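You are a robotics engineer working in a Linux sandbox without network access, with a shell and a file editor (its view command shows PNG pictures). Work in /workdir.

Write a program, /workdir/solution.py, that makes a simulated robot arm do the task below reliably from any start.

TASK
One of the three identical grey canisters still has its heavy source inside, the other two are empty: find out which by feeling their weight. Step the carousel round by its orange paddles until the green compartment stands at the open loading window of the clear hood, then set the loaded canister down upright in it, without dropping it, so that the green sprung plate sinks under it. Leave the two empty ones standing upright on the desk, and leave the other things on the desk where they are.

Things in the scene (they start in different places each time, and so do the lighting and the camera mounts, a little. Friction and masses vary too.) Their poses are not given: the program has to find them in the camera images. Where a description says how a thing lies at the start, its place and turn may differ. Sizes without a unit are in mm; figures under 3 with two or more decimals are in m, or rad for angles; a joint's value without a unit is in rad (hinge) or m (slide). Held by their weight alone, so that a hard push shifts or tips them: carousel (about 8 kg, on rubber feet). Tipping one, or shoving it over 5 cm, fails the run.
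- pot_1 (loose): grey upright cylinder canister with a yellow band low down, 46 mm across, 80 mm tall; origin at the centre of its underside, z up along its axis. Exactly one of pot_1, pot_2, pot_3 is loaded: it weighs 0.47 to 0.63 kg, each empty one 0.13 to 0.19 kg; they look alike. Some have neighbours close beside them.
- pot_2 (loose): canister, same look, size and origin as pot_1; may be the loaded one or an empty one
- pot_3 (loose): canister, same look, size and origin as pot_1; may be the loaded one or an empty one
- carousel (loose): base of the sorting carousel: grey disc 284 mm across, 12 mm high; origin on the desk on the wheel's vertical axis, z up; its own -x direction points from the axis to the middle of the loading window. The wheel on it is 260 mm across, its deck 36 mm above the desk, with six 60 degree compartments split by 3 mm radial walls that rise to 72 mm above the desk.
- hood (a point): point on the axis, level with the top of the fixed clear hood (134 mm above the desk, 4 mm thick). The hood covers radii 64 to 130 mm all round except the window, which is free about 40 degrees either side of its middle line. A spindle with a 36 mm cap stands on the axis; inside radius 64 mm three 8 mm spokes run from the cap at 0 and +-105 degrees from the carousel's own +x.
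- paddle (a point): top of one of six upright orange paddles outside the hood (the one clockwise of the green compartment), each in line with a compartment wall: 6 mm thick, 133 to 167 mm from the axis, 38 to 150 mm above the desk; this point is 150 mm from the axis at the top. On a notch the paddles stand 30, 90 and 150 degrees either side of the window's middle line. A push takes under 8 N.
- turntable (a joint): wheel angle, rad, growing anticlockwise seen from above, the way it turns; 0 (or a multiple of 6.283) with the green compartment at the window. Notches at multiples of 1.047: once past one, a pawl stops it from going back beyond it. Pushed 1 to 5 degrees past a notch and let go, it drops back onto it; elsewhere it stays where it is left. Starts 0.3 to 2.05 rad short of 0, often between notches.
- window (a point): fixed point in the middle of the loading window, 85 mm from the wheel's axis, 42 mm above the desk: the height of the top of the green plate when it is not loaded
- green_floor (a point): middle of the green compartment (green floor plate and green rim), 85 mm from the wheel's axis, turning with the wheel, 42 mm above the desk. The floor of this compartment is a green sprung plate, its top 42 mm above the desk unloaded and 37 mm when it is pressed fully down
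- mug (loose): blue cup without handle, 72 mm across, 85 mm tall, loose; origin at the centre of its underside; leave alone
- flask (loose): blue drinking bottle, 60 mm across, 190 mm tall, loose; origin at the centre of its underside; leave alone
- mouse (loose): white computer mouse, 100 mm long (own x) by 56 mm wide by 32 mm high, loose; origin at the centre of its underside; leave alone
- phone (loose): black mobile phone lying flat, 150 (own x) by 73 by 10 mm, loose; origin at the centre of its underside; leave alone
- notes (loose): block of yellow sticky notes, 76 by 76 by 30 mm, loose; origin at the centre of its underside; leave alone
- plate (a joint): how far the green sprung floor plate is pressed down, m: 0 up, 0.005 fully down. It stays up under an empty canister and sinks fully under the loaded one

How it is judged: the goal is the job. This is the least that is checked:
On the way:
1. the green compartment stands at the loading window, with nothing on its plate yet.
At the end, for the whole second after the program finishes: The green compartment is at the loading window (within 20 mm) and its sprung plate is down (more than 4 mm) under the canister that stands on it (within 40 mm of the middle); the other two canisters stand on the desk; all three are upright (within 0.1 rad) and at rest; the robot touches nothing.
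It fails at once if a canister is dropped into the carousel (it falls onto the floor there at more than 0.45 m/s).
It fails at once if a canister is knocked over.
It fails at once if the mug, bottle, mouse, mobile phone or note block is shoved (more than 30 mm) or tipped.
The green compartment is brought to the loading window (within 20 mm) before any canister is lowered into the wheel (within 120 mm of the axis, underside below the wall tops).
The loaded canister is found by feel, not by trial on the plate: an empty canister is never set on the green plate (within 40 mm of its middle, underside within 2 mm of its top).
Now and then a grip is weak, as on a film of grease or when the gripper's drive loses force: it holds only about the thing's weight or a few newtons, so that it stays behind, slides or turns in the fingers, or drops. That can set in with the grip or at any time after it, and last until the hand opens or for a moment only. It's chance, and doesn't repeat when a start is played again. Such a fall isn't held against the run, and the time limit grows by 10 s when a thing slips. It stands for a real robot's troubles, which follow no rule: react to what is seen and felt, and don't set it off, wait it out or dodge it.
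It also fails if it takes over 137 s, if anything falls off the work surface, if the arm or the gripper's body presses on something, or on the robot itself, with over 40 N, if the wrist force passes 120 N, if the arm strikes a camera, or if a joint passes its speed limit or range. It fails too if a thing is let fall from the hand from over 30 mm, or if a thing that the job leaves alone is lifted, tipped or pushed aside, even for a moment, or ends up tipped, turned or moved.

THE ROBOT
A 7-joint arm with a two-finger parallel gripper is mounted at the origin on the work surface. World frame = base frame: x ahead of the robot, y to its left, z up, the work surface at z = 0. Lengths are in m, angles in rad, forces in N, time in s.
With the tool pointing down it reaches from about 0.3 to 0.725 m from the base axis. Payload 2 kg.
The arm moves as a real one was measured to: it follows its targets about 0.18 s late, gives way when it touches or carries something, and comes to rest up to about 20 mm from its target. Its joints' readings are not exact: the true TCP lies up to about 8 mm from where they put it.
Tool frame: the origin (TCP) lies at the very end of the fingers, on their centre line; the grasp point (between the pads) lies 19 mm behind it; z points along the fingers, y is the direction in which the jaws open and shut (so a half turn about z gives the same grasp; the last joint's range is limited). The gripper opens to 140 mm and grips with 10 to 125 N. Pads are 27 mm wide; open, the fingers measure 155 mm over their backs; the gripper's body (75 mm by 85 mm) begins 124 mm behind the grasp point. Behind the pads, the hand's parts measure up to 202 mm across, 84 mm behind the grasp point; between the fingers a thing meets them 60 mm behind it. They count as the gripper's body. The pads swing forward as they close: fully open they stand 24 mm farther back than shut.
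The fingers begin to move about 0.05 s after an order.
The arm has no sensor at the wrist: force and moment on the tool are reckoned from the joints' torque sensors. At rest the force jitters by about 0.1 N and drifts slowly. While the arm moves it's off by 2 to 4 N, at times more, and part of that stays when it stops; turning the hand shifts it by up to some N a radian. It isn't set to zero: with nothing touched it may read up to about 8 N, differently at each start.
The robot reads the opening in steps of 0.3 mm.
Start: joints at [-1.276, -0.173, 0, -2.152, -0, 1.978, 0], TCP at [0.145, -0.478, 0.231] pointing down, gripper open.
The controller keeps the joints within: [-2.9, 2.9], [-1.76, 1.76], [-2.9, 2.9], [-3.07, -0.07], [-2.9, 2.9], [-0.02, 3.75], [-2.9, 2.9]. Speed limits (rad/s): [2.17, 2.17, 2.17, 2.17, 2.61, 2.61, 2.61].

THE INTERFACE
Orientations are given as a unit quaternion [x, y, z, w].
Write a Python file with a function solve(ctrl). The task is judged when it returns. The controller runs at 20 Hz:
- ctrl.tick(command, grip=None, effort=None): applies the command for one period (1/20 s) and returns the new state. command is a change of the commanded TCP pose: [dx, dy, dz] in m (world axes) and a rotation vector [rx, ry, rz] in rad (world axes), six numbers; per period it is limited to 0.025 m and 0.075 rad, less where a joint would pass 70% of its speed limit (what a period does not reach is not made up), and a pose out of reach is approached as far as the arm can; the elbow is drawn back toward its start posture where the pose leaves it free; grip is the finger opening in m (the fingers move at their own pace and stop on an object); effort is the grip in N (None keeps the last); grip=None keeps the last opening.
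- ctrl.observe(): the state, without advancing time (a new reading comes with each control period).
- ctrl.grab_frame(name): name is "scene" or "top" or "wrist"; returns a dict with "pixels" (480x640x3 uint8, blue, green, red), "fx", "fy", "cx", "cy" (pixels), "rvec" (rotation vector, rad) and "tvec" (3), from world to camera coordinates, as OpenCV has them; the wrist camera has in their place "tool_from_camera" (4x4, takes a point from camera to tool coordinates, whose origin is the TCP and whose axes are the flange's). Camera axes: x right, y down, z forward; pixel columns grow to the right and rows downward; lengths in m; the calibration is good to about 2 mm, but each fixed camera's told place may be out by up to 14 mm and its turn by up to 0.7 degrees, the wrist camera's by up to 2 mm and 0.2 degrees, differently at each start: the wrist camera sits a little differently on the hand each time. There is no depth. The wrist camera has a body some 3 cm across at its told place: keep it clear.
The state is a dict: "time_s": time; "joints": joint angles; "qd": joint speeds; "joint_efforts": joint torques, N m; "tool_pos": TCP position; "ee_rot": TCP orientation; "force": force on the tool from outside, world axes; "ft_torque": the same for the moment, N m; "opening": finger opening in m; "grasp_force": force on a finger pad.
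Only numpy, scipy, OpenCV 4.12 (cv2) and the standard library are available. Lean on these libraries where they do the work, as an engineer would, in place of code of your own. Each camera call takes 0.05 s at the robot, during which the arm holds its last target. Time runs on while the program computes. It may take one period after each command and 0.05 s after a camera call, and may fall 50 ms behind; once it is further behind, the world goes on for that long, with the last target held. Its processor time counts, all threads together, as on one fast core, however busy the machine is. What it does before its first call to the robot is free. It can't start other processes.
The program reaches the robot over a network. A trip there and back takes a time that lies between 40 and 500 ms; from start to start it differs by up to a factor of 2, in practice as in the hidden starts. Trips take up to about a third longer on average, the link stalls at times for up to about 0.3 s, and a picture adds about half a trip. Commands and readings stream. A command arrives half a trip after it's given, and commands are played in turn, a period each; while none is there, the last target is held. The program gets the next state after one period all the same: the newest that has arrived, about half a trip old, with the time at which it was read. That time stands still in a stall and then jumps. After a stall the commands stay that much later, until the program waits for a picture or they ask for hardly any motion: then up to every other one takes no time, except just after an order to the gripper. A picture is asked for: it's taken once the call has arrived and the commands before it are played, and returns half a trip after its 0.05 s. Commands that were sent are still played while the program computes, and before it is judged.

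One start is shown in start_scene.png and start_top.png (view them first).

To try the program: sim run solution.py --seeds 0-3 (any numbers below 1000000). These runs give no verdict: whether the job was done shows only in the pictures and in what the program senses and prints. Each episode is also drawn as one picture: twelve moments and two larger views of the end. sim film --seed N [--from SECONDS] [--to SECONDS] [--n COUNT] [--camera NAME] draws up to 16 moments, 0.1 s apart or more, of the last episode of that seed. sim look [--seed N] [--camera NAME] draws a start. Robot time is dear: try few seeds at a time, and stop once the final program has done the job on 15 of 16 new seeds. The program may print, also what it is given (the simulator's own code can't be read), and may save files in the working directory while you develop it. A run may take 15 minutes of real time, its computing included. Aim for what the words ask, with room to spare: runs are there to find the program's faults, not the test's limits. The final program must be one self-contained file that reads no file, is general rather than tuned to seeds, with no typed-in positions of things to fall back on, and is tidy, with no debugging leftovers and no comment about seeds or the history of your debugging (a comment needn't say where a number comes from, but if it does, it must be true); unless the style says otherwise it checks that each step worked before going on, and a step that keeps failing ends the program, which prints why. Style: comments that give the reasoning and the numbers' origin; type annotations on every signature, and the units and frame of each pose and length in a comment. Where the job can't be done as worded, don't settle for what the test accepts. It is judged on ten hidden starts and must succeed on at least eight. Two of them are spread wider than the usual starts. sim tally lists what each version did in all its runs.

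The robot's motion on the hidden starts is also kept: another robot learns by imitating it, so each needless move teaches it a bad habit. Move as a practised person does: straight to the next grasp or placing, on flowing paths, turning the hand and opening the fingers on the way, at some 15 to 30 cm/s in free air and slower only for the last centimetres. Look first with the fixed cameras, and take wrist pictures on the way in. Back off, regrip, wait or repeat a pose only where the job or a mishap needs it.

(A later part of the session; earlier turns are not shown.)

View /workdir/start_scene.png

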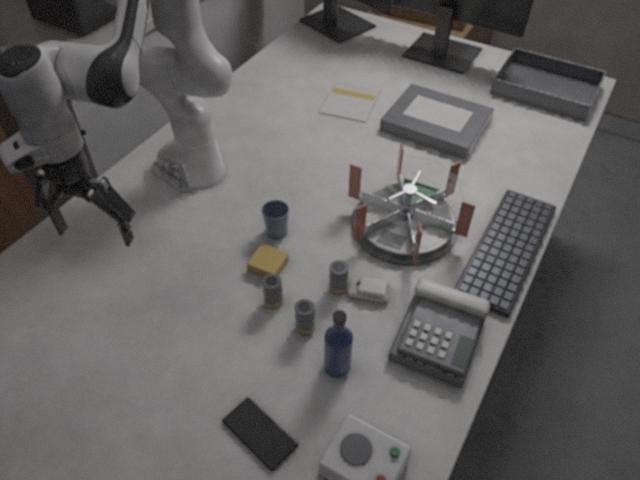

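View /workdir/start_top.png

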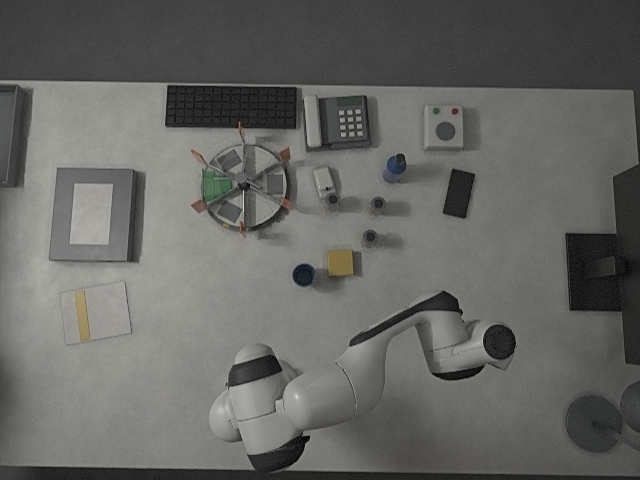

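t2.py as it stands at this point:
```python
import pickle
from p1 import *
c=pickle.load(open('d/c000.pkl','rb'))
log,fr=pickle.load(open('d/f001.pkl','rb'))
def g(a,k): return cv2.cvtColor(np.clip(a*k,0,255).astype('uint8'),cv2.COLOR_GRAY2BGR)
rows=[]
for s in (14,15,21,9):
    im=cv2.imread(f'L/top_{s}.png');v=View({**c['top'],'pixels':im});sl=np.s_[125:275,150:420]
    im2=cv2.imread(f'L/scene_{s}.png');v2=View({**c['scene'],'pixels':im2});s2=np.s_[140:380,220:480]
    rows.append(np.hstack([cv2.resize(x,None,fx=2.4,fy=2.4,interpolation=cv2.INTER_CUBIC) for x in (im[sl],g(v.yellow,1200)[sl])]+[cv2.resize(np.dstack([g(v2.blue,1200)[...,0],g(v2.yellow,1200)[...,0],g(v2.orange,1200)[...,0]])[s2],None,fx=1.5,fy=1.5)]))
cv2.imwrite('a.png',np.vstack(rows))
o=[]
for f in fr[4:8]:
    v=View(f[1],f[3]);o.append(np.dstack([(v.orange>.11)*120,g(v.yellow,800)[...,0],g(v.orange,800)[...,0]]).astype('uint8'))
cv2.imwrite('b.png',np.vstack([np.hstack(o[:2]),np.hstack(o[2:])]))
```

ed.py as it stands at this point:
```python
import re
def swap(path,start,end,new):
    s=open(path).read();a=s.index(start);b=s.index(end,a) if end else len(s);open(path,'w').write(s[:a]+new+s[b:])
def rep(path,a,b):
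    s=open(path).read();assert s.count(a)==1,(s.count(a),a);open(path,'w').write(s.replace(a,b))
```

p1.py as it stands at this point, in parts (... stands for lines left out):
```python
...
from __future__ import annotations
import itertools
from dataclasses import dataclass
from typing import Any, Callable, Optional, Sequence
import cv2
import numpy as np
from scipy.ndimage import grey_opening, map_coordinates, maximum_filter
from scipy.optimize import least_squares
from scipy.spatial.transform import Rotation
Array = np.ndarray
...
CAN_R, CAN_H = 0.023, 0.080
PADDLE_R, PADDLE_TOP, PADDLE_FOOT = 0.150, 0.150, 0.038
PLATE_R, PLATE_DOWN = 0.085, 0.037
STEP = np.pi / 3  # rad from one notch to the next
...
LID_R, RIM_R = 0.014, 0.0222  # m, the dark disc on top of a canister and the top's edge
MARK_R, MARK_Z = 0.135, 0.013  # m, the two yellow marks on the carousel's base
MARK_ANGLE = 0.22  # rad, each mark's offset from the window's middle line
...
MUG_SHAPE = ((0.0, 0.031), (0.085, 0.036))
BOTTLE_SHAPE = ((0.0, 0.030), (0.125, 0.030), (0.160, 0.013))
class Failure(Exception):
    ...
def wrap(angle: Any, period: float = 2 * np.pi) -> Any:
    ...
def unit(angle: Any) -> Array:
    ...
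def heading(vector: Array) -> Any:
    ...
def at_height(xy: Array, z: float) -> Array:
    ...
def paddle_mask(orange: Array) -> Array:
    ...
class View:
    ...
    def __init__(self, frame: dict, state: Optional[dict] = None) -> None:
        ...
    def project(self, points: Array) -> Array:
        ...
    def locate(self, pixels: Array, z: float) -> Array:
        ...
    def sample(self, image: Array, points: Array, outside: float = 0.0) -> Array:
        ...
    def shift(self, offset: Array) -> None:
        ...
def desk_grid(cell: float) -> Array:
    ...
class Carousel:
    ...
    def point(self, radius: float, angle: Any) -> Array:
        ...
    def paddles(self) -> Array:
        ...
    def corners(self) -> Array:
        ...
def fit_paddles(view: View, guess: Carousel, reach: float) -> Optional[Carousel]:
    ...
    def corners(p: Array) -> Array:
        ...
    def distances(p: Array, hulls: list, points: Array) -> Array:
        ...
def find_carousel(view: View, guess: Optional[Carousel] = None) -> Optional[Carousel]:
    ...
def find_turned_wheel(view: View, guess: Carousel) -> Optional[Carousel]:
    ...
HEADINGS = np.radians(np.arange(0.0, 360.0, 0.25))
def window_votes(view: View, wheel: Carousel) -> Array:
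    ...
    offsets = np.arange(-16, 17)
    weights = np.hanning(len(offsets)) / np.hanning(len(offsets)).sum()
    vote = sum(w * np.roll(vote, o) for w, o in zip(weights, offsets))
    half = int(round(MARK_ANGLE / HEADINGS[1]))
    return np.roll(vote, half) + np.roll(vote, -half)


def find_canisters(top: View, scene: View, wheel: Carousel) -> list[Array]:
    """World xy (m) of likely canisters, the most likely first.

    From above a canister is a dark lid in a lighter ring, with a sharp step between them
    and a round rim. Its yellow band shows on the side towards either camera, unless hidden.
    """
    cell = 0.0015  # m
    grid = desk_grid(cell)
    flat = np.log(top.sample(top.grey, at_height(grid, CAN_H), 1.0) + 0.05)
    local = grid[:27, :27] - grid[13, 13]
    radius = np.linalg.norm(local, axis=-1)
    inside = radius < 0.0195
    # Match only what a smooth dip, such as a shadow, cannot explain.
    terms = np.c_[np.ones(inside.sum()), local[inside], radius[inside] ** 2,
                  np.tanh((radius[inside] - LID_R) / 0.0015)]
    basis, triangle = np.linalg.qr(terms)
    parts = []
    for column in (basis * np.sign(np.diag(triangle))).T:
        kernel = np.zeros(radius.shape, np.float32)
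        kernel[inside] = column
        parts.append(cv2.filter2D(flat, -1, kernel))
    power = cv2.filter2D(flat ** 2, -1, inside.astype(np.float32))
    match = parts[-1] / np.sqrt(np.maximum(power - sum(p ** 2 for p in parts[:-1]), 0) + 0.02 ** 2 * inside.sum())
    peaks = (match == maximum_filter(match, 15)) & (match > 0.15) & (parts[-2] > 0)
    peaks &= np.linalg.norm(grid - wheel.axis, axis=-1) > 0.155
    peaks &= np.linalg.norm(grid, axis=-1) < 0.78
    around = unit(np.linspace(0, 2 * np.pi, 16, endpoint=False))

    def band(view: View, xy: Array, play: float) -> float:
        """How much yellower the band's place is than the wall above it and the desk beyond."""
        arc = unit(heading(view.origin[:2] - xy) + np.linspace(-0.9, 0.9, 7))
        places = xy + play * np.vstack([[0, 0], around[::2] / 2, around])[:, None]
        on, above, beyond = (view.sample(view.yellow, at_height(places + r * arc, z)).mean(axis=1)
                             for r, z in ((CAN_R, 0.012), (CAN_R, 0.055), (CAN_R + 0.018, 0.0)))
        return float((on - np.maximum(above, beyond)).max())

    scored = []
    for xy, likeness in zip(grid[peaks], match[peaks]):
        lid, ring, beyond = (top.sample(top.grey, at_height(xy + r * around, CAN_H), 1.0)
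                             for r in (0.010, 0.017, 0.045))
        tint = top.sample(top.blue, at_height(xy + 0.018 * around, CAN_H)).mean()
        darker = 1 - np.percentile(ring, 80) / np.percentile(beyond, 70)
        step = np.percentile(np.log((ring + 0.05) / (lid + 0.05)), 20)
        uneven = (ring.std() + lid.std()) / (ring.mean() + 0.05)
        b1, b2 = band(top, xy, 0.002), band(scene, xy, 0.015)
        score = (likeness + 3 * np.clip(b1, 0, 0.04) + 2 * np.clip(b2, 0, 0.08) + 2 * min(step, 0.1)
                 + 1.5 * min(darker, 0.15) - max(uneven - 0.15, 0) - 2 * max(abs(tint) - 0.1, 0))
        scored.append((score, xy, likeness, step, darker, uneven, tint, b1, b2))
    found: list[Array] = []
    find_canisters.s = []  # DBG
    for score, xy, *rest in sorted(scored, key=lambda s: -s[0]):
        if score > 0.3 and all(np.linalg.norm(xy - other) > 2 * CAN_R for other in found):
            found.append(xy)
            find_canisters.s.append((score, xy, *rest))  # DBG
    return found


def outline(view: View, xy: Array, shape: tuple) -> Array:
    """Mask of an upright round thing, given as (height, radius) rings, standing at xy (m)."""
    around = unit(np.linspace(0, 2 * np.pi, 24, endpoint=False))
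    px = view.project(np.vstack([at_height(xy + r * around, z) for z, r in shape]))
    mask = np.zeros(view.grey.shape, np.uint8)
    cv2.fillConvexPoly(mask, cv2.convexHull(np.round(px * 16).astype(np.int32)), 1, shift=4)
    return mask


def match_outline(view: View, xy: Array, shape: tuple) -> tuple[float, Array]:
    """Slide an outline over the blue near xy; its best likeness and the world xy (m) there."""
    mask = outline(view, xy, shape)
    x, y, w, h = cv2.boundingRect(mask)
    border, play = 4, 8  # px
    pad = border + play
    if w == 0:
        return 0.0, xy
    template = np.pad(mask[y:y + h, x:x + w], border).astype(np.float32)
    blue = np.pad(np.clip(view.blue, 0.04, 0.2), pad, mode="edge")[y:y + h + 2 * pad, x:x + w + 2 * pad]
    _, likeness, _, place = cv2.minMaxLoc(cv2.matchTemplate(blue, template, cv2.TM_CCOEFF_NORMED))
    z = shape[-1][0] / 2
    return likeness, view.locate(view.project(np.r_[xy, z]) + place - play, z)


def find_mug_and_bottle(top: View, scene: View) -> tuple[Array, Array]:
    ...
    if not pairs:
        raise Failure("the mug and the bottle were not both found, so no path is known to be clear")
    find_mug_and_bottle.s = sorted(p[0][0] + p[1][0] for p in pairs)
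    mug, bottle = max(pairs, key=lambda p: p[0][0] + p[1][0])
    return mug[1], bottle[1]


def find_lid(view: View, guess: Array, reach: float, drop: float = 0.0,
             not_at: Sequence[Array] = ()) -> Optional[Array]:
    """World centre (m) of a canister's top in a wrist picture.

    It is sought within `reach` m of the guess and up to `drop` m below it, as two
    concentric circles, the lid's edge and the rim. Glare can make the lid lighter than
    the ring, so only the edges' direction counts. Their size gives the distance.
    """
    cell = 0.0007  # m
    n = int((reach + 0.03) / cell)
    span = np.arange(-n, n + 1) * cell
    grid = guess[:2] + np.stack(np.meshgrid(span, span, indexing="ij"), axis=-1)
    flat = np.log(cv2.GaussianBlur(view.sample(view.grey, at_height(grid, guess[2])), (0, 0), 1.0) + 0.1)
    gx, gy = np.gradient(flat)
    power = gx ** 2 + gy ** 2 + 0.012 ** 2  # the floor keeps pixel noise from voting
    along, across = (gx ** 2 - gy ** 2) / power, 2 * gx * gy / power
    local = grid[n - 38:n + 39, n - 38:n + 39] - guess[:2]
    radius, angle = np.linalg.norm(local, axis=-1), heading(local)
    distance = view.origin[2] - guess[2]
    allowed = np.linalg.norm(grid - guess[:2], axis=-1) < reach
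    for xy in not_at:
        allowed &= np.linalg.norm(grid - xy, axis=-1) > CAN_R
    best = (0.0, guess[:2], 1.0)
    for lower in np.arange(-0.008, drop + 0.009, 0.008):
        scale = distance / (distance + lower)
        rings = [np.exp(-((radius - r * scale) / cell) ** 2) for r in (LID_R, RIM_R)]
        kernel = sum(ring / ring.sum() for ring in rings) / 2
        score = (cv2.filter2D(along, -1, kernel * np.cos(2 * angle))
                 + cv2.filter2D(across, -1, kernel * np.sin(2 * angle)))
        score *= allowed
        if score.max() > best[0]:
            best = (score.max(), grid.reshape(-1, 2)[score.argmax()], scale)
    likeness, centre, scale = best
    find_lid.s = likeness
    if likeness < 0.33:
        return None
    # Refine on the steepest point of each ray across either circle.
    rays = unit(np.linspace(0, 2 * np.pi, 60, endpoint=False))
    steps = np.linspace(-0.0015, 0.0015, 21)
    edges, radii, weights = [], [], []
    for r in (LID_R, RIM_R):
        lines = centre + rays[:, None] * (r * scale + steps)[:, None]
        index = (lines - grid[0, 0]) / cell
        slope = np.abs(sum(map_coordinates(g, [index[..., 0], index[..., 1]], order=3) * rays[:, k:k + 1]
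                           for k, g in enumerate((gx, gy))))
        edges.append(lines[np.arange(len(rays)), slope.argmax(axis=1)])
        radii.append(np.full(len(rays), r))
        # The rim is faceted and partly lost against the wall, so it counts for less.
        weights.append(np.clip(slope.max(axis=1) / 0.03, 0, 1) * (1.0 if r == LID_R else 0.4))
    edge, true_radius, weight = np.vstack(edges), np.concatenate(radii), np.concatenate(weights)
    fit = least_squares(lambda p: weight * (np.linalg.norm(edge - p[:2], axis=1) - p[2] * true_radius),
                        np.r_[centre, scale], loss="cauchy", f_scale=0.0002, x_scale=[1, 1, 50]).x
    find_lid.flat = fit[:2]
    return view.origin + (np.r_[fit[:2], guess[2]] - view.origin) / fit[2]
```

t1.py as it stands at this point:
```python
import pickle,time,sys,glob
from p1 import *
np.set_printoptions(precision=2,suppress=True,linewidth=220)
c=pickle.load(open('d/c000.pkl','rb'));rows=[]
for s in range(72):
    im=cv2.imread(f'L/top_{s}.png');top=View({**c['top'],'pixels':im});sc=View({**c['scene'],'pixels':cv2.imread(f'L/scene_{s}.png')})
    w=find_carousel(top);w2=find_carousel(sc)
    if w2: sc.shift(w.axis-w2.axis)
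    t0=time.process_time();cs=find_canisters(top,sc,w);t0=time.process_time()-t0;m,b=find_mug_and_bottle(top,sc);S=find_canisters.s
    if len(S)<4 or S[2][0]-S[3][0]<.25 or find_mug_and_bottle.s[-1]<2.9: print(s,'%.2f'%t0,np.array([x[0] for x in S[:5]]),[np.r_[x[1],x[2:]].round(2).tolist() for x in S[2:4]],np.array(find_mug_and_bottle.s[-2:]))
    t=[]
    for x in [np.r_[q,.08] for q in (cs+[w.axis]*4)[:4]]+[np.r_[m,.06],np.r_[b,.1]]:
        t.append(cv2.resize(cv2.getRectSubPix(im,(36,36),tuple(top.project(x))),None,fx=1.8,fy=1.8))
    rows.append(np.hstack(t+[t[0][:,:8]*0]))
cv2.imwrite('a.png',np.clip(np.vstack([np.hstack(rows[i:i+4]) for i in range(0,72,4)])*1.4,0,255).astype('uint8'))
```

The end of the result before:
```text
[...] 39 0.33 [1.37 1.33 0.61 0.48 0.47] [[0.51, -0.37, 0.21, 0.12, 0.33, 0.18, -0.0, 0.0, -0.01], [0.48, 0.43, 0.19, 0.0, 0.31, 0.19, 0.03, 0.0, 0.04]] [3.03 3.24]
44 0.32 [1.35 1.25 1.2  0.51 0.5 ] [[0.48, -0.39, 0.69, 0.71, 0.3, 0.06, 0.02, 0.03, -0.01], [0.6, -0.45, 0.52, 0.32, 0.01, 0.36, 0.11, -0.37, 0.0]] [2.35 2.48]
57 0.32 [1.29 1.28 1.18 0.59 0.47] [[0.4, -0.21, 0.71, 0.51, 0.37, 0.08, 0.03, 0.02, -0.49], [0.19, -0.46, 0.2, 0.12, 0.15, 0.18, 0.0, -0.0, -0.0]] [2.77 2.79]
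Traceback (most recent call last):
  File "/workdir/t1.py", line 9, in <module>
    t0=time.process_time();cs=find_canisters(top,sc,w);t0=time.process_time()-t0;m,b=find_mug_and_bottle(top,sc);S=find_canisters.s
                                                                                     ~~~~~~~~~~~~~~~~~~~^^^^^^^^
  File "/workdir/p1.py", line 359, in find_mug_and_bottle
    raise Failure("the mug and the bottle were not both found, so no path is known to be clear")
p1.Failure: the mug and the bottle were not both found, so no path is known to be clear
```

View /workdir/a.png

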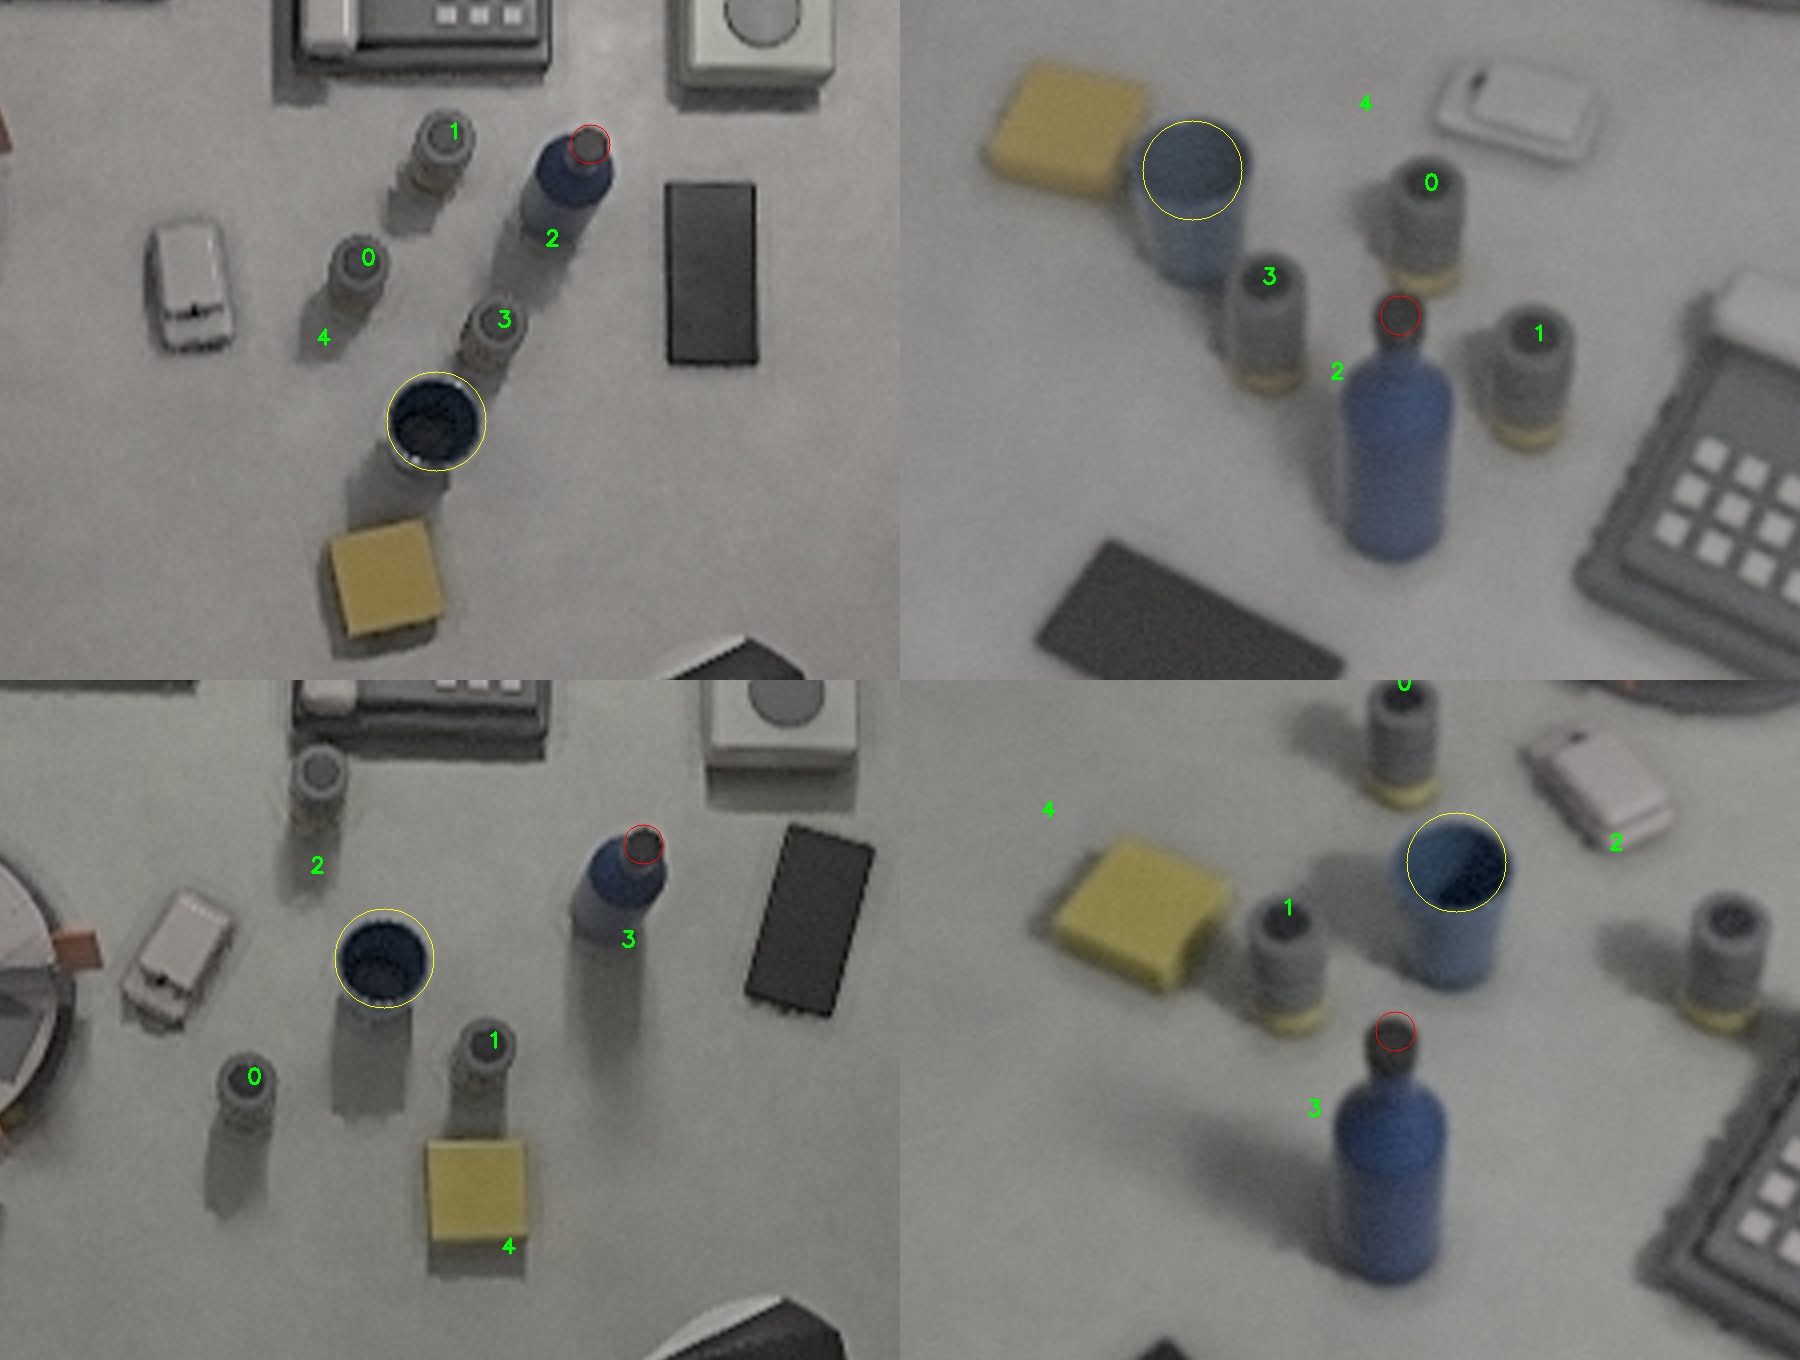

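```bash
cd /workdir; cat > t2.py <<'E'
import pickle
from p1 import *
c=pickle.load(open('d/c000.pkl','rb'))
bad=[]
for s in range(56,72):
    top=View({**c['top'],'pixels':cv2.imread(f'L/top_{s}.png')});sc=View({**c['scene'],'pixels':cv2.imread(f'L/scene_{s}.png')})
    try: find_mug_and_bottle(top,sc)
    except Failure: bad.append(s)
print(bad);rows=[]
for s in bad[:2]+[39,34,57]:
    im=cv2.imread(f'L/top_{s}.png');v=View({**c['top'],'pixels':im});sl=np.s_[130:300,270:470]
    im2=cv2.imread(f'L/scene_{s}.png');v2=View({**c['scene'],'pixels':im2});s2=np.s_[230:400,220:420]
    g=lambda a:cv2.cvtColor(np.clip(a*800+40,0,255).astype('uint8'),cv2.COLOR_GRAY2BGR)
    rows.append(np.hstack([cv2.resize(x,None,fx=2.2,fy=2.2,interpolation=cv2.INTER_CUBIC) for x in (im[sl],g(v.blue)[sl],im2[s2],g(v2.blue)[s2])]))
cv2.imwrite('a.png',np.vstack(rows))
E
python3 t2.py
```

View /workdir/a.png

```text
[71]
```

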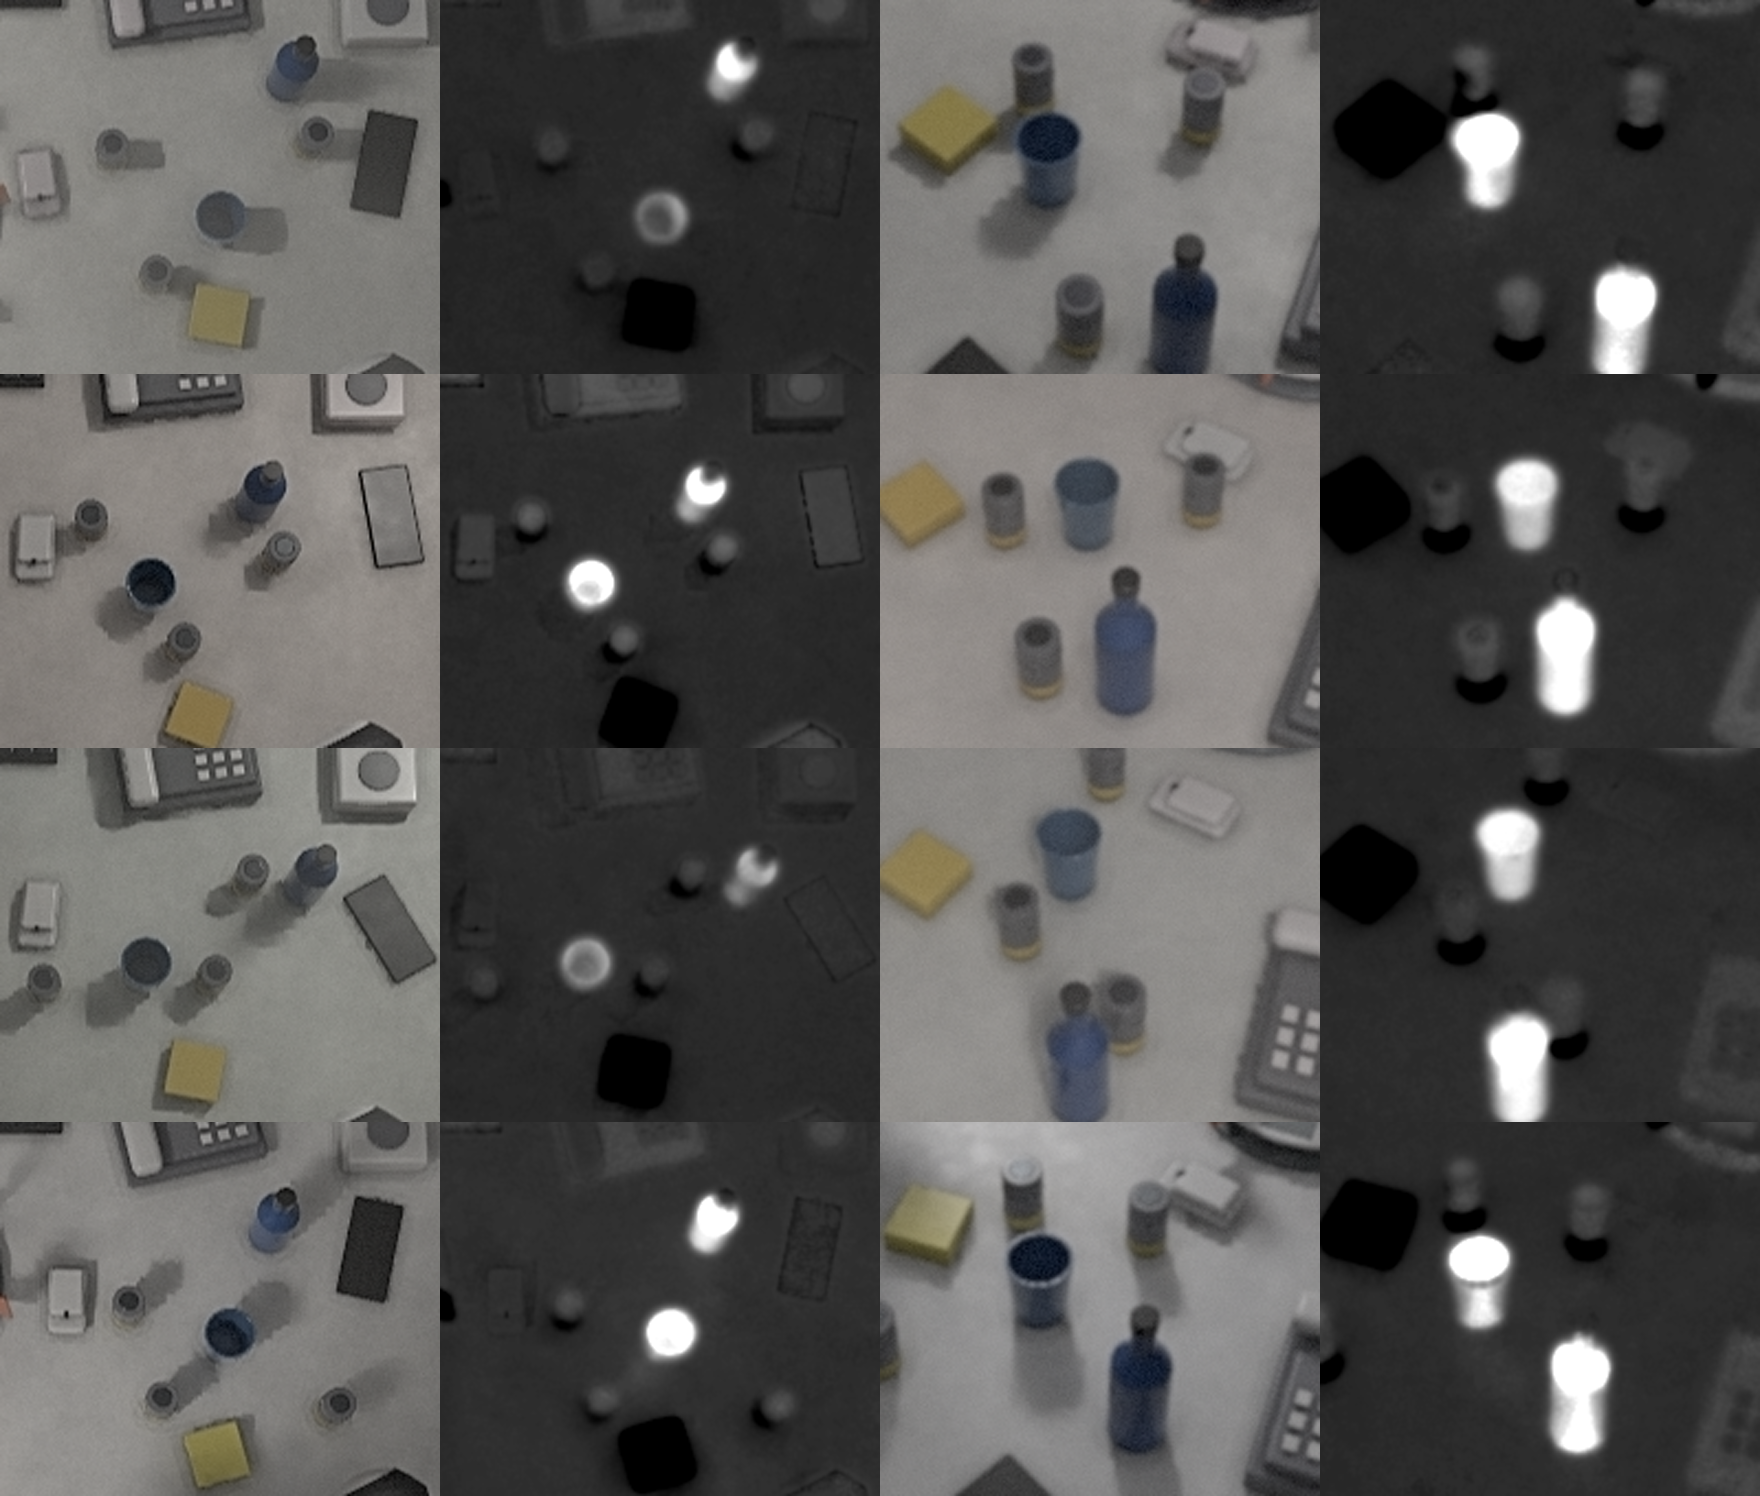

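```bash
cd /workdir; cat > e8.py <<'E'
from ed import *
f='p1.py'
swap(f,'def find_canisters','def outline','''def lid_likeness(top: View, grid: Array) -> Array:
    """How much each place of a desk grid (m) looks like a lid from above, 0 to 1.

    A lid shows as a sharp round step in brightness or, in glare, just as a dark circle.
    Only what a smooth dip, such as a shadow, cannot explain is matched against those two.
    """
    flat = np.log(top.sample(top.grey, at_height(grid, CAN_H), 1.0) + 0.05)
    local = grid[:27, :27] - grid[13, 13]
    radius = np.linalg.norm(local, axis=-1)
    inside = radius < 0.0195
    past_edge = (radius[inside] - LID_R) / 0.0015
    basis, triangle = np.linalg.qr(np.c_[np.ones(inside.sum()), local[inside], radius[inside] ** 2,
                                         np.tanh(past_edge), -np.exp(-past_edge ** 2 / 2)])
    parts = []
    for column in (basis * np.sign(np.diag(triangle))).T:
        kernel = np.zeros(radius.shape, np.float32)
        kernel[inside] = column
        parts.append(cv2.filter2D(flat, -1, kernel))
    *smooth, step, circle = parts
    detail = cv2.filter2D(flat ** 2, -1, inside.astype(np.float32)) - sum(p ** 2 for p in smooth)
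    noise = 0.02 ** 2 * inside.sum()
    return np.hypot(np.maximum(step, -0.6 * step), np.maximum(circle, 0)) / np.sqrt(np.maximum(detail, 0) + noise)


def band_strength(view: View, spots: Array, play: float) -> Array:
    """How much yellower than its surroundings the band of a canister at each spot (m) would be.

    The best value within `play` m counts, to allow for the two cameras' disagreement.
    """
    nudges = play * np.vstack([[0, 0]] + [k * unit(np.arange(12) * np.pi / 6) for k in (0.5, 1)])
    arcs = unit(heading(view.origin[:2] - spots)[:, None, None] + np.linspace(-0.9, 0.9, 7))
    places = spots[:, None, None] + nudges[:, None]
    band, wall, desk = (view.sample(view.yellow, at_height(places + r * arcs, z)).mean(axis=2)
                        for r, z in ((CAN_R, 0.012), (CAN_R, 0.055), (CAN_R + 0.018, 0.0)))
    return (band - np.maximum(wall, desk)).max(axis=1)


def find_canisters(top: View, scene: View, wheel: Carousel) -> list[Array]:
    """World xy (m) of likely canisters, the most likely first."""
    grid = desk_grid(0.0015)
    grid = grid[grid[:, 0, 0] < 0.8]
    likeness = lid_likeness(top, grid)
    peaks = (likeness == maximum_filter(likeness, 15)) & (likeness > 0.2)
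    spots, likeness = grid[peaks], likeness[peaks]
    around = unit(np.arange(16) * np.pi / 8)
    lid, ring, beyond = (top.sample(top.grey, at_height(spots[:, None] + r * around, CAN_H), 1.0)
                         for r in (0.010, 0.0175, 0.045))
    tint = top.sample(top.blue, at_height(spots[:, None] + 0.018 * around, CAN_H)).mean(axis=1)
    darker = 1 - np.percentile(ring, 80, axis=1) / (np.percentile(beyond, 70, axis=1) + 0.01)
    uneven = (ring.std(axis=1) + lid.std(axis=1)) / (ring.mean(axis=1) + 0.05)
    # A true one is also an even grey, darker than the desk, and shows its band unless hidden.
    score = (likeness + 1.5 * np.minimum(darker, 0.15) - 1.5 * np.maximum(uneven - 0.15, 0)
             - 2 * np.maximum(np.abs(tint) - 0.1, 0) + 4 * np.clip(band_strength(top, spots, 0.002), 0, 0.04)
             + 2 * np.clip(band_strength(scene, spots, 0.015), 0, 0.08))
    score[(np.linalg.norm(spots - wheel.axis, axis=1) < 0.155) | (np.linalg.norm(spots, axis=1) > 0.78)] = 0
    found: list[Array] = []
    find_canisters.s = []  # DBG
    for i in np.argsort(-score)[:np.sum(score > 0.45)]:
        if all(np.linalg.norm(spots[i] - other) > 2 * CAN_R for other in found):
            found.append(spots[i])
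            find_canisters.s.append((score[i], spots[i], likeness[i], darker[i], uneven[i]))  # DBG
    return found


''')
swap(f,'def match_outline','def find_lid','''def match_outline(view: View, xy: Array, shape: tuple, play: int) -> tuple[float, Array]:
    """Slide an outline up to `play` px over the blue near xy; the best score and its world xy (m)."""
    mask = outline(view, xy, shape)
    x, y, w, h = cv2.boundingRect(mask)
    if w == 0:
        return 0.0, xy
    border = 4  # px
    pad = border + play
    # Glare brings the blue down to 0.06; the canisters' grey reaches about as much.
    blue = np.pad(np.clip((view.blue - 0.02) / 0.12, 0, 1), pad, mode="edge")[y:y + h + 2 * pad, x:x + w + 2 * pad]
    template = np.pad(mask[y:y + h, x:x + w], border).astype(np.float32)
    score = (cv2.matchTemplate(blue, template, cv2.TM_CCOEFF_NORMED)
             + 0.3 * cv2.matchTemplate(blue, template, cv2.TM_CCORR) / template.sum())
    _, best, _, place = cv2.minMaxLoc(score)
    z = shape[-1][0] / 2
    return best, view.locate(view.project(np.r_[xy, z]) + place - play, z)


def find_mug_and_bottle(top: View, scene: View) -> tuple[Array, Array]:
    """World xy (m) of the two blue things; the side view tells the tall one from the short."""
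    blue = cv2.GaussianBlur(np.clip(top.blue, 0, 0.3), (0, 0), 5)
    rows, columns = np.nonzero((blue == maximum_filter(blue, 17)) & (blue > 0.03))
    spots = top.locate(np.c_[columns, rows], 0.06)[np.argsort(-blue[rows, columns])]
    spots = spots[(np.linalg.norm(spots, axis=1) < 0.9) & (spots[:, 0] > 0)][:10]
    mugs, bottles = [], []
    for xy, (shape, fits) in itertools.product(spots, ((MUG_SHAPE, mugs), (BOTTLE_SHAPE, bottles))):
        score, place = match_outline(top, xy, shape, 8)
        fits.append((score + match_outline(scene, place, shape, 14)[0], place))
    pairs = [(a[0] + b[0], a[1], b[1]) for a in mugs for b in bottles if np.linalg.norm(a[1] - b[1]) > 0.06]
    if not pairs:
        raise Failure("the mug and the bottle were not both found, so no path is known to be clear")
    find_mug_and_bottle.s = sorted(p[0] for p in pairs)  # DBG
    return max(pairs, key=lambda pair: pair[0])[1:]


''')
rep('t1.py','find_mug_and_bottle.s[-1]<2.9','find_mug_and_bottle.s[-1]-find_mug_and_bottle.s[-2]<.15')
E
python3 e8.py;OMP_NUM_THREADS=1 python3 t1.py
```

View /workdir/a.png

```text
2 0.26 [0.98 0.86 0.86 0.67 0.6 ] [[0.4, -0.2, 0.6, 0.42, 0.12], [0.15, 0.6, 0.33, 0.06, 0.07]] [4.18 4.55]
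5 0.26 [1.26 1.15 1.05 0.81 0.68] [[0.62, -0.26, 0.71, 0.4, 0.09], [0.13, 0.59, 0.48, 0.01, 0.05]] [4.27 4.64]
34 0.30 [1.01 0.89 0.84 0.68 0.64] [[0.61, -0.34, 0.55, 0.35, 0.09], [0.15, 0.58, 0.37, -0.0, 0.08]] [3.53 3.74]
52 0.29 [1.25 1.18 0.93 0.75 0.66] [[0.34, -0.42, 0.64, 0.42, 0.08], [0.25, 0.62, 0.39, 0.04, 0.04]] [4.16 4.54]
63 0.26 [1.25 1.25 0.99 0.77 0.68] [[0.43, -0.1, 0.72, 0.33, 0.06], [0.13, 0.6, 0.41, 0.03, 0.08]] [4.22 4.58]
```

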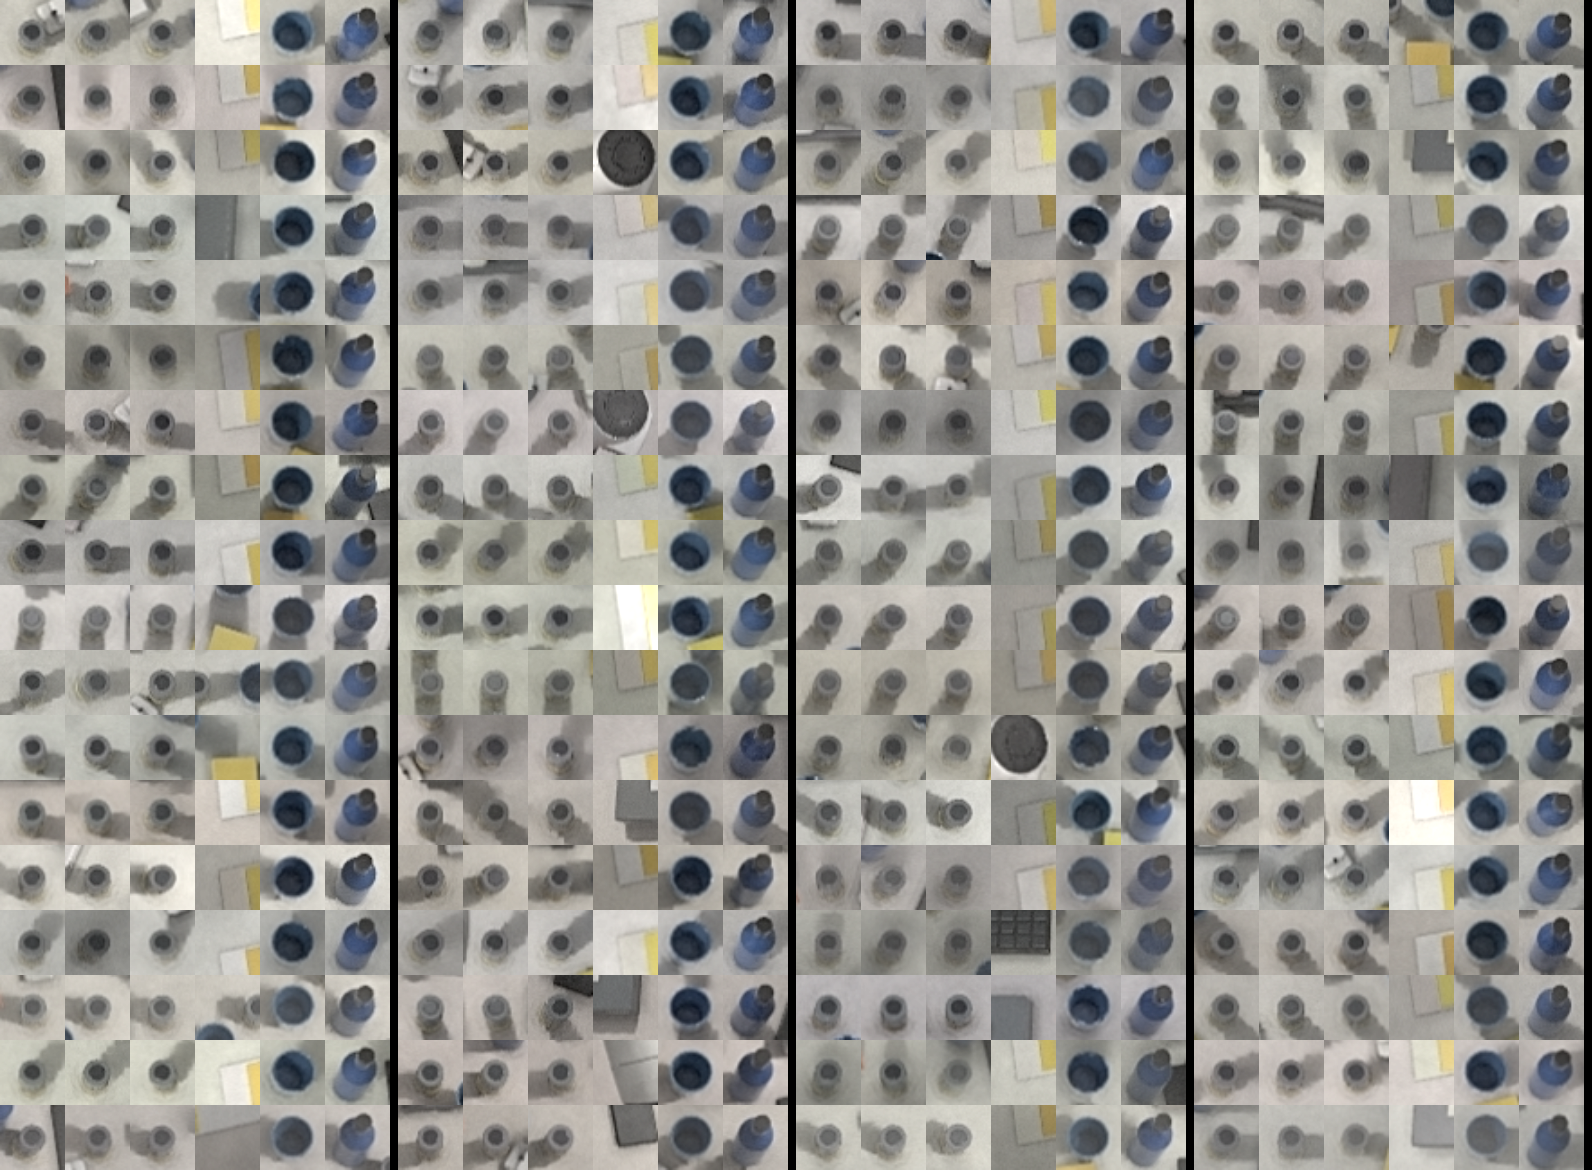

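```bash
cd /workdir; sed -i 's/likeness + 1.5 \* np.minimum(darker, 0.15)/likeness + 3 * np.minimum(darker, 0.15)/; s/np.sum(score > 0.45)/np.sum(score > 0.65)/' p1.py; OMP_NUM_THREADS=1 python3 t1.py; cat p1.py p2.py wrap.py > dev.py; sim run dev.py --seeds 39,71,34,16,28,11 | grep -v "cands\|votes\|drawn"
```

```text
34 0.28 [1.23 1.12 1.06 0.86 0.85] [[0.61, -0.34, 0.55, 0.35, 0.09], [0.48, -0.18, 0.37, 0.54, 0.12]] [3.53 3.74]
seed 39: ran (35.02 s, 0.9 s of it while the program computed)
  peaks (forces smoothed over 0.04 s; joint_speed as a share of its limit): {'wrist_N': 15.86, 'joint_speed': 0.37}
  printed:
    green is 59.4 degrees short of the window
      short 1.6968310677586487
    green is 0.3 degrees short of the window
      spot [ 0.5923 -0.121 ] [ 0.5858 -0.1197  0.0851] 0.9021367 3.4527864912542574 [0.0476]
      lift r 0.60 sag 3.1 pull 2.5 [-0.0074  0.0008 -0.0411] 0.6836034 49.60749265359482 0.043974000000000006 [ 0.0045 -0.0008 -0.0004] [ 0.0037  0.0039 -0.0036]
    this canister weighs 1.9 N
      spot [ 0.4084 -0.2506] [ 0.4059 -0.2489  0.087 ] 0.7927078 3.4616454471687224 [0.0303]
      lift r 0.48 sag 9.0 pull 5.4 [ 0.006   0.0016 -0.0482] 0.58772564 50.09102083378821 0.043625000000000004 [-0.0052 -0.0019  0.0003] [-0.0062  0.0001 -0.0087]
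    this canister weighs 5.2 N
      over [ 0.004   0.0013 -0.0442] [-0.0023  0.0035] 0.3497599809042003 50.08352630044101
      down 8.488141712579253 9.956387471181316 [0.0021 0.001  0.0032]
      end [0.002  0.0001 0.0029] 0.76514035
    the loaded canister stands on the green plate
    d/r012_23392_132720.pkl
seed 71: ran (32.07 s, 0.5 s of it while the program computed)
  peaks (forces smoothed over 0.04 s; joint_speed as a share of its limit): {'wrist_N': 11.79, 'joint_speed': 0.38}
  printed:
    green is 96.1 degrees short of the window
      short -1.732289349629788
    green is -1.0 degrees short of the window
      spot [ 0.5756 -0.1315] [ 0.5765 -0.1257  0.0841] 0.8911399 62.12756952687655 [0.107]
      lift r 0.59 sag 3.0 pull 1.1 [-0.0019 -0.0023 -0.0437] 0.70878804 49.85993104238446 0.043625000000000004 [ 0.0026 -0.0011  0.0012] [ 0.0024  0.003  -0.0018]
    this canister weighs 1.6 N
      spot [ 0.4003 -0.1835] [ 0.3965 -0.1855  0.0843] 0.8603834 85.37265269324973 [0.0321]
      lift r 0.44 sag 10.6 pull 6.1 [-0.0001 -0.     -0.0404] 0.6887485 50.285744532902754 0.043625000000000004 [-0.0016 -0.002  -0.0002] [-0.0054  0.0002 -0.0108]
    this canister weighs 6.1 N
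      over [ 0.0013  0.0008 -0.0444] [0.0006 0.0031] -1.435172952000198 50.25052981543922
      down 7.476474720329742 5.940925846999869 [0.0034 0.0008 0.0028]
      end [ 0.0012 -0.0002  0.0031] 0.7861191
    the loaded canister stands on the green plate
    d/r014_23397_91031.pkl
seed 34: ran (31.99 s, 0.88 s of it while the program computed)
  peaks (forces smoothed over 0.04 s; joint_speed as a share of its limit): {'wrist_N': 11.06, 'joint_speed': 0.43}
  printed:
    green is 24.6 degrees short of the window
      short -0.2506976479429229
    green is -0.8 degrees short of the window
      spot [ 0.4621 -0.0476] [ 0.4622 -0.0423  0.0794] 0.9155357 34.119161512795905 [0.041]
      lift r 0.46 sag 2.8 pull 0.5 [-0.0008 -0.0008 -0.046 ] 0.7197598 49.560507498536026 0.043974000000000006 [ 0.0014 -0.0022 -0.0001] [ 0.0002 -0.0009 -0.003 ]
    this canister weighs 1.4 N
      spot [ 0.4816 -0.2823] [ 0.4796 -0.2845  0.0813] 0.8724886 54.616865924053855 [0.0317]
      lift r 0.56 sag 11.6 pull 5.6 [-0.0012 -0.0031 -0.0466] 0.7312231 50.11524800589541 0.043625000000000004 [ 0.0019 -0.0001  0.0014] [ 0.0004  0.0047 -0.0102]
    this canister weighs 6.4 N
      over [-0.0019 -0.0016 -0.0475] [-0.0012  0.0048] -0.8881234872576477 50.06777006958146
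      down 6.559947434931859 5.055447995248629 [ 0.0008 -0.0008  0.0011]
      end [-0.0013 -0.0014  0.0025] 0.73907125
    the loaded canister stands on the green plate
    d/r013_23399_145435.pkl
seed 16: ran (36.78 s, 0.84 s of it while the program computed)
  peaks (forces smoothed over 0.04 s; joint_speed as a share of its limit): {'wrist_N': 11.76, 'joint_speed': 0.46}
  printed:
    green is 60.5 degrees short of the window
      short -0.09524780223548403
    green is -6.3 degrees short of the window
      short 3.854009602947791
    green is 1.3 degrees short of the window
      spot [ 0.5463 -0.1166] [ 0.5441 -0.109   0.0792] 0.8710021 67.9503272977558 [0.0295]
      lift r 0.55 sag 3.7 pull 1.3 [ 0.0005  0.0004 -0.0462] 0.7857214 49.757631919928826 0.043974000000000006 [-0.0015 -0.0005  0.0013] [ 0.0009  0.0024 -0.0025]
    this canister weighs 2.0 N
      spot [ 0.5875 -0.2426] [ 0.5897 -0.2428  0.0849] 0.8642899 57.55937118873631 [0.0296]
      lift r 0.64 sag 11.2 pull 4.7 [-0.0029 -0.0052 -0.0422] 0.73619485 50.620425706219976 0.043625000000000004 [ 0.0035 -0.0016 -0.0005] [ 0.0008  0.0025 -0.0118]
    this canister weighs 6.0 N
      over [-0.0047 -0.0016 -0.0427] [0.0006 0.0055] 1.4093299106182824 50.52120386986644
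      down 7.044594095265695 4.013561412143396 [ 0.0023 -0.0005  0.0027]
      end [ 0.001  -0.0015 -0.0003] 0.8108429
    the loaded canister stands on the green plate
    d/r015_23398_108873.pkl
seed 28: ran (41.11 s, 0.68 s of it while the program computed)
  peaks (forces smoothed over 0.04 s; joint_speed as a share of its limit): {'wrist_N': 11.16, 'joint_speed': 0.54}
  printed:
    green is 47.5 degrees short of the window
      short -0.49186502292588646
    green is 0.6 degrees short of the window
      spot [ 0.4354 -0.0559] [ 0.4323 -0.0502  0.079 ] 0.8975284 22.688088277068687 [0.0513]
      lift r 0.43 sag 2.9 pull 1.8 [ 0.0024  0.0006 -0.0438] 0.74566877 49.674198605293896 0.043974000000000006 [-0.0019 -0.0025 -0.0019] [-0.0012 -0.0023 -0.0048]
    this canister weighs 1.7 N
      spot [ 0.7156 -0.0817] [ 0.7165 -0.0882  0.0813] 0.91286874 23.485436446595074 [0.0784]
      lift r 0.72 sag 3.4 pull 1.3 [ 0.0019  0.0006 -0.049 ] 0.7438904 51.220715254235074 0.043625000000000004 [-0.0057  0.002   0.0031] [-0.0012  0.0022 -0.0004]
    this canister weighs 1.8 N
      spot [ 0.5684 -0.4122] [ 0.5625 -0.4069  0.0831] 0.7578223 -0.9523974251392143 [0.0298]
      lift r 0.70 sag 10.3 pull 4.3 [-0.0057 -0.0003 -0.0432] 0.57660335 51.542745626920805 0.043625000000000004 [ 0.0034 -0.0008 -0.0024] [ 0.0016  0.0013 -0.0128]
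    this canister weighs 5.6 N
      over [-0.0041 -0.0034 -0.0432] [0.0002 0.0036] 0.21818531366186047 51.46963892963868
      down 6.434638705846348 6.546546982679454 [0.0028 0.0004 0.0002]
      end [ 0.0012 -0.0007 -0.0006] 0.8606955
    the loaded canister stands on the green plate
    d/r017_25131_95847.pkl
seed 11: ran (32.48 s, 0.91 s of it while the program computed)
  peaks (forces smoothed over 0.04 s; joint_speed as a share of its limit): {'wrist_N': 11.4, 'joint_speed': 0.32}
  printed:
    green is 105.1 degrees short of the window
      short -0.2894377910233329
    green is -6.7 degrees short of the window
      short 3.7550545470394314
    green is 1.7 degrees short of the window
      spot [ 0.5606 -0.1643] [ 0.5596 -0.1604  0.08  ] 0.9127728 -66.33721802166026 [0.0308]
      lift r 0.58 sag 11.4 pull 5.6 [ 0.0011  0.0003 -0.0476] 0.7397456 50.20080731535927 0.043625000000000004 [ 0.0015 -0.0007  0.0014] [-0.0003  0.0044 -0.01  ]
    this canister weighs 6.3 N
      over [ 0.0009  0.0011 -0.0472] [0.0004 0.002 ] 1.7891423223203196 50.196413283738366
      down 7.331959217572182 10.157389816265752 [0.0032 0.0029 0.0006]
      end [0.0024 0.0019 0.0001] 0.7749107
    the loaded canister stands on the green plate
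    d/r016_25134_102221.pkl
6 run
```

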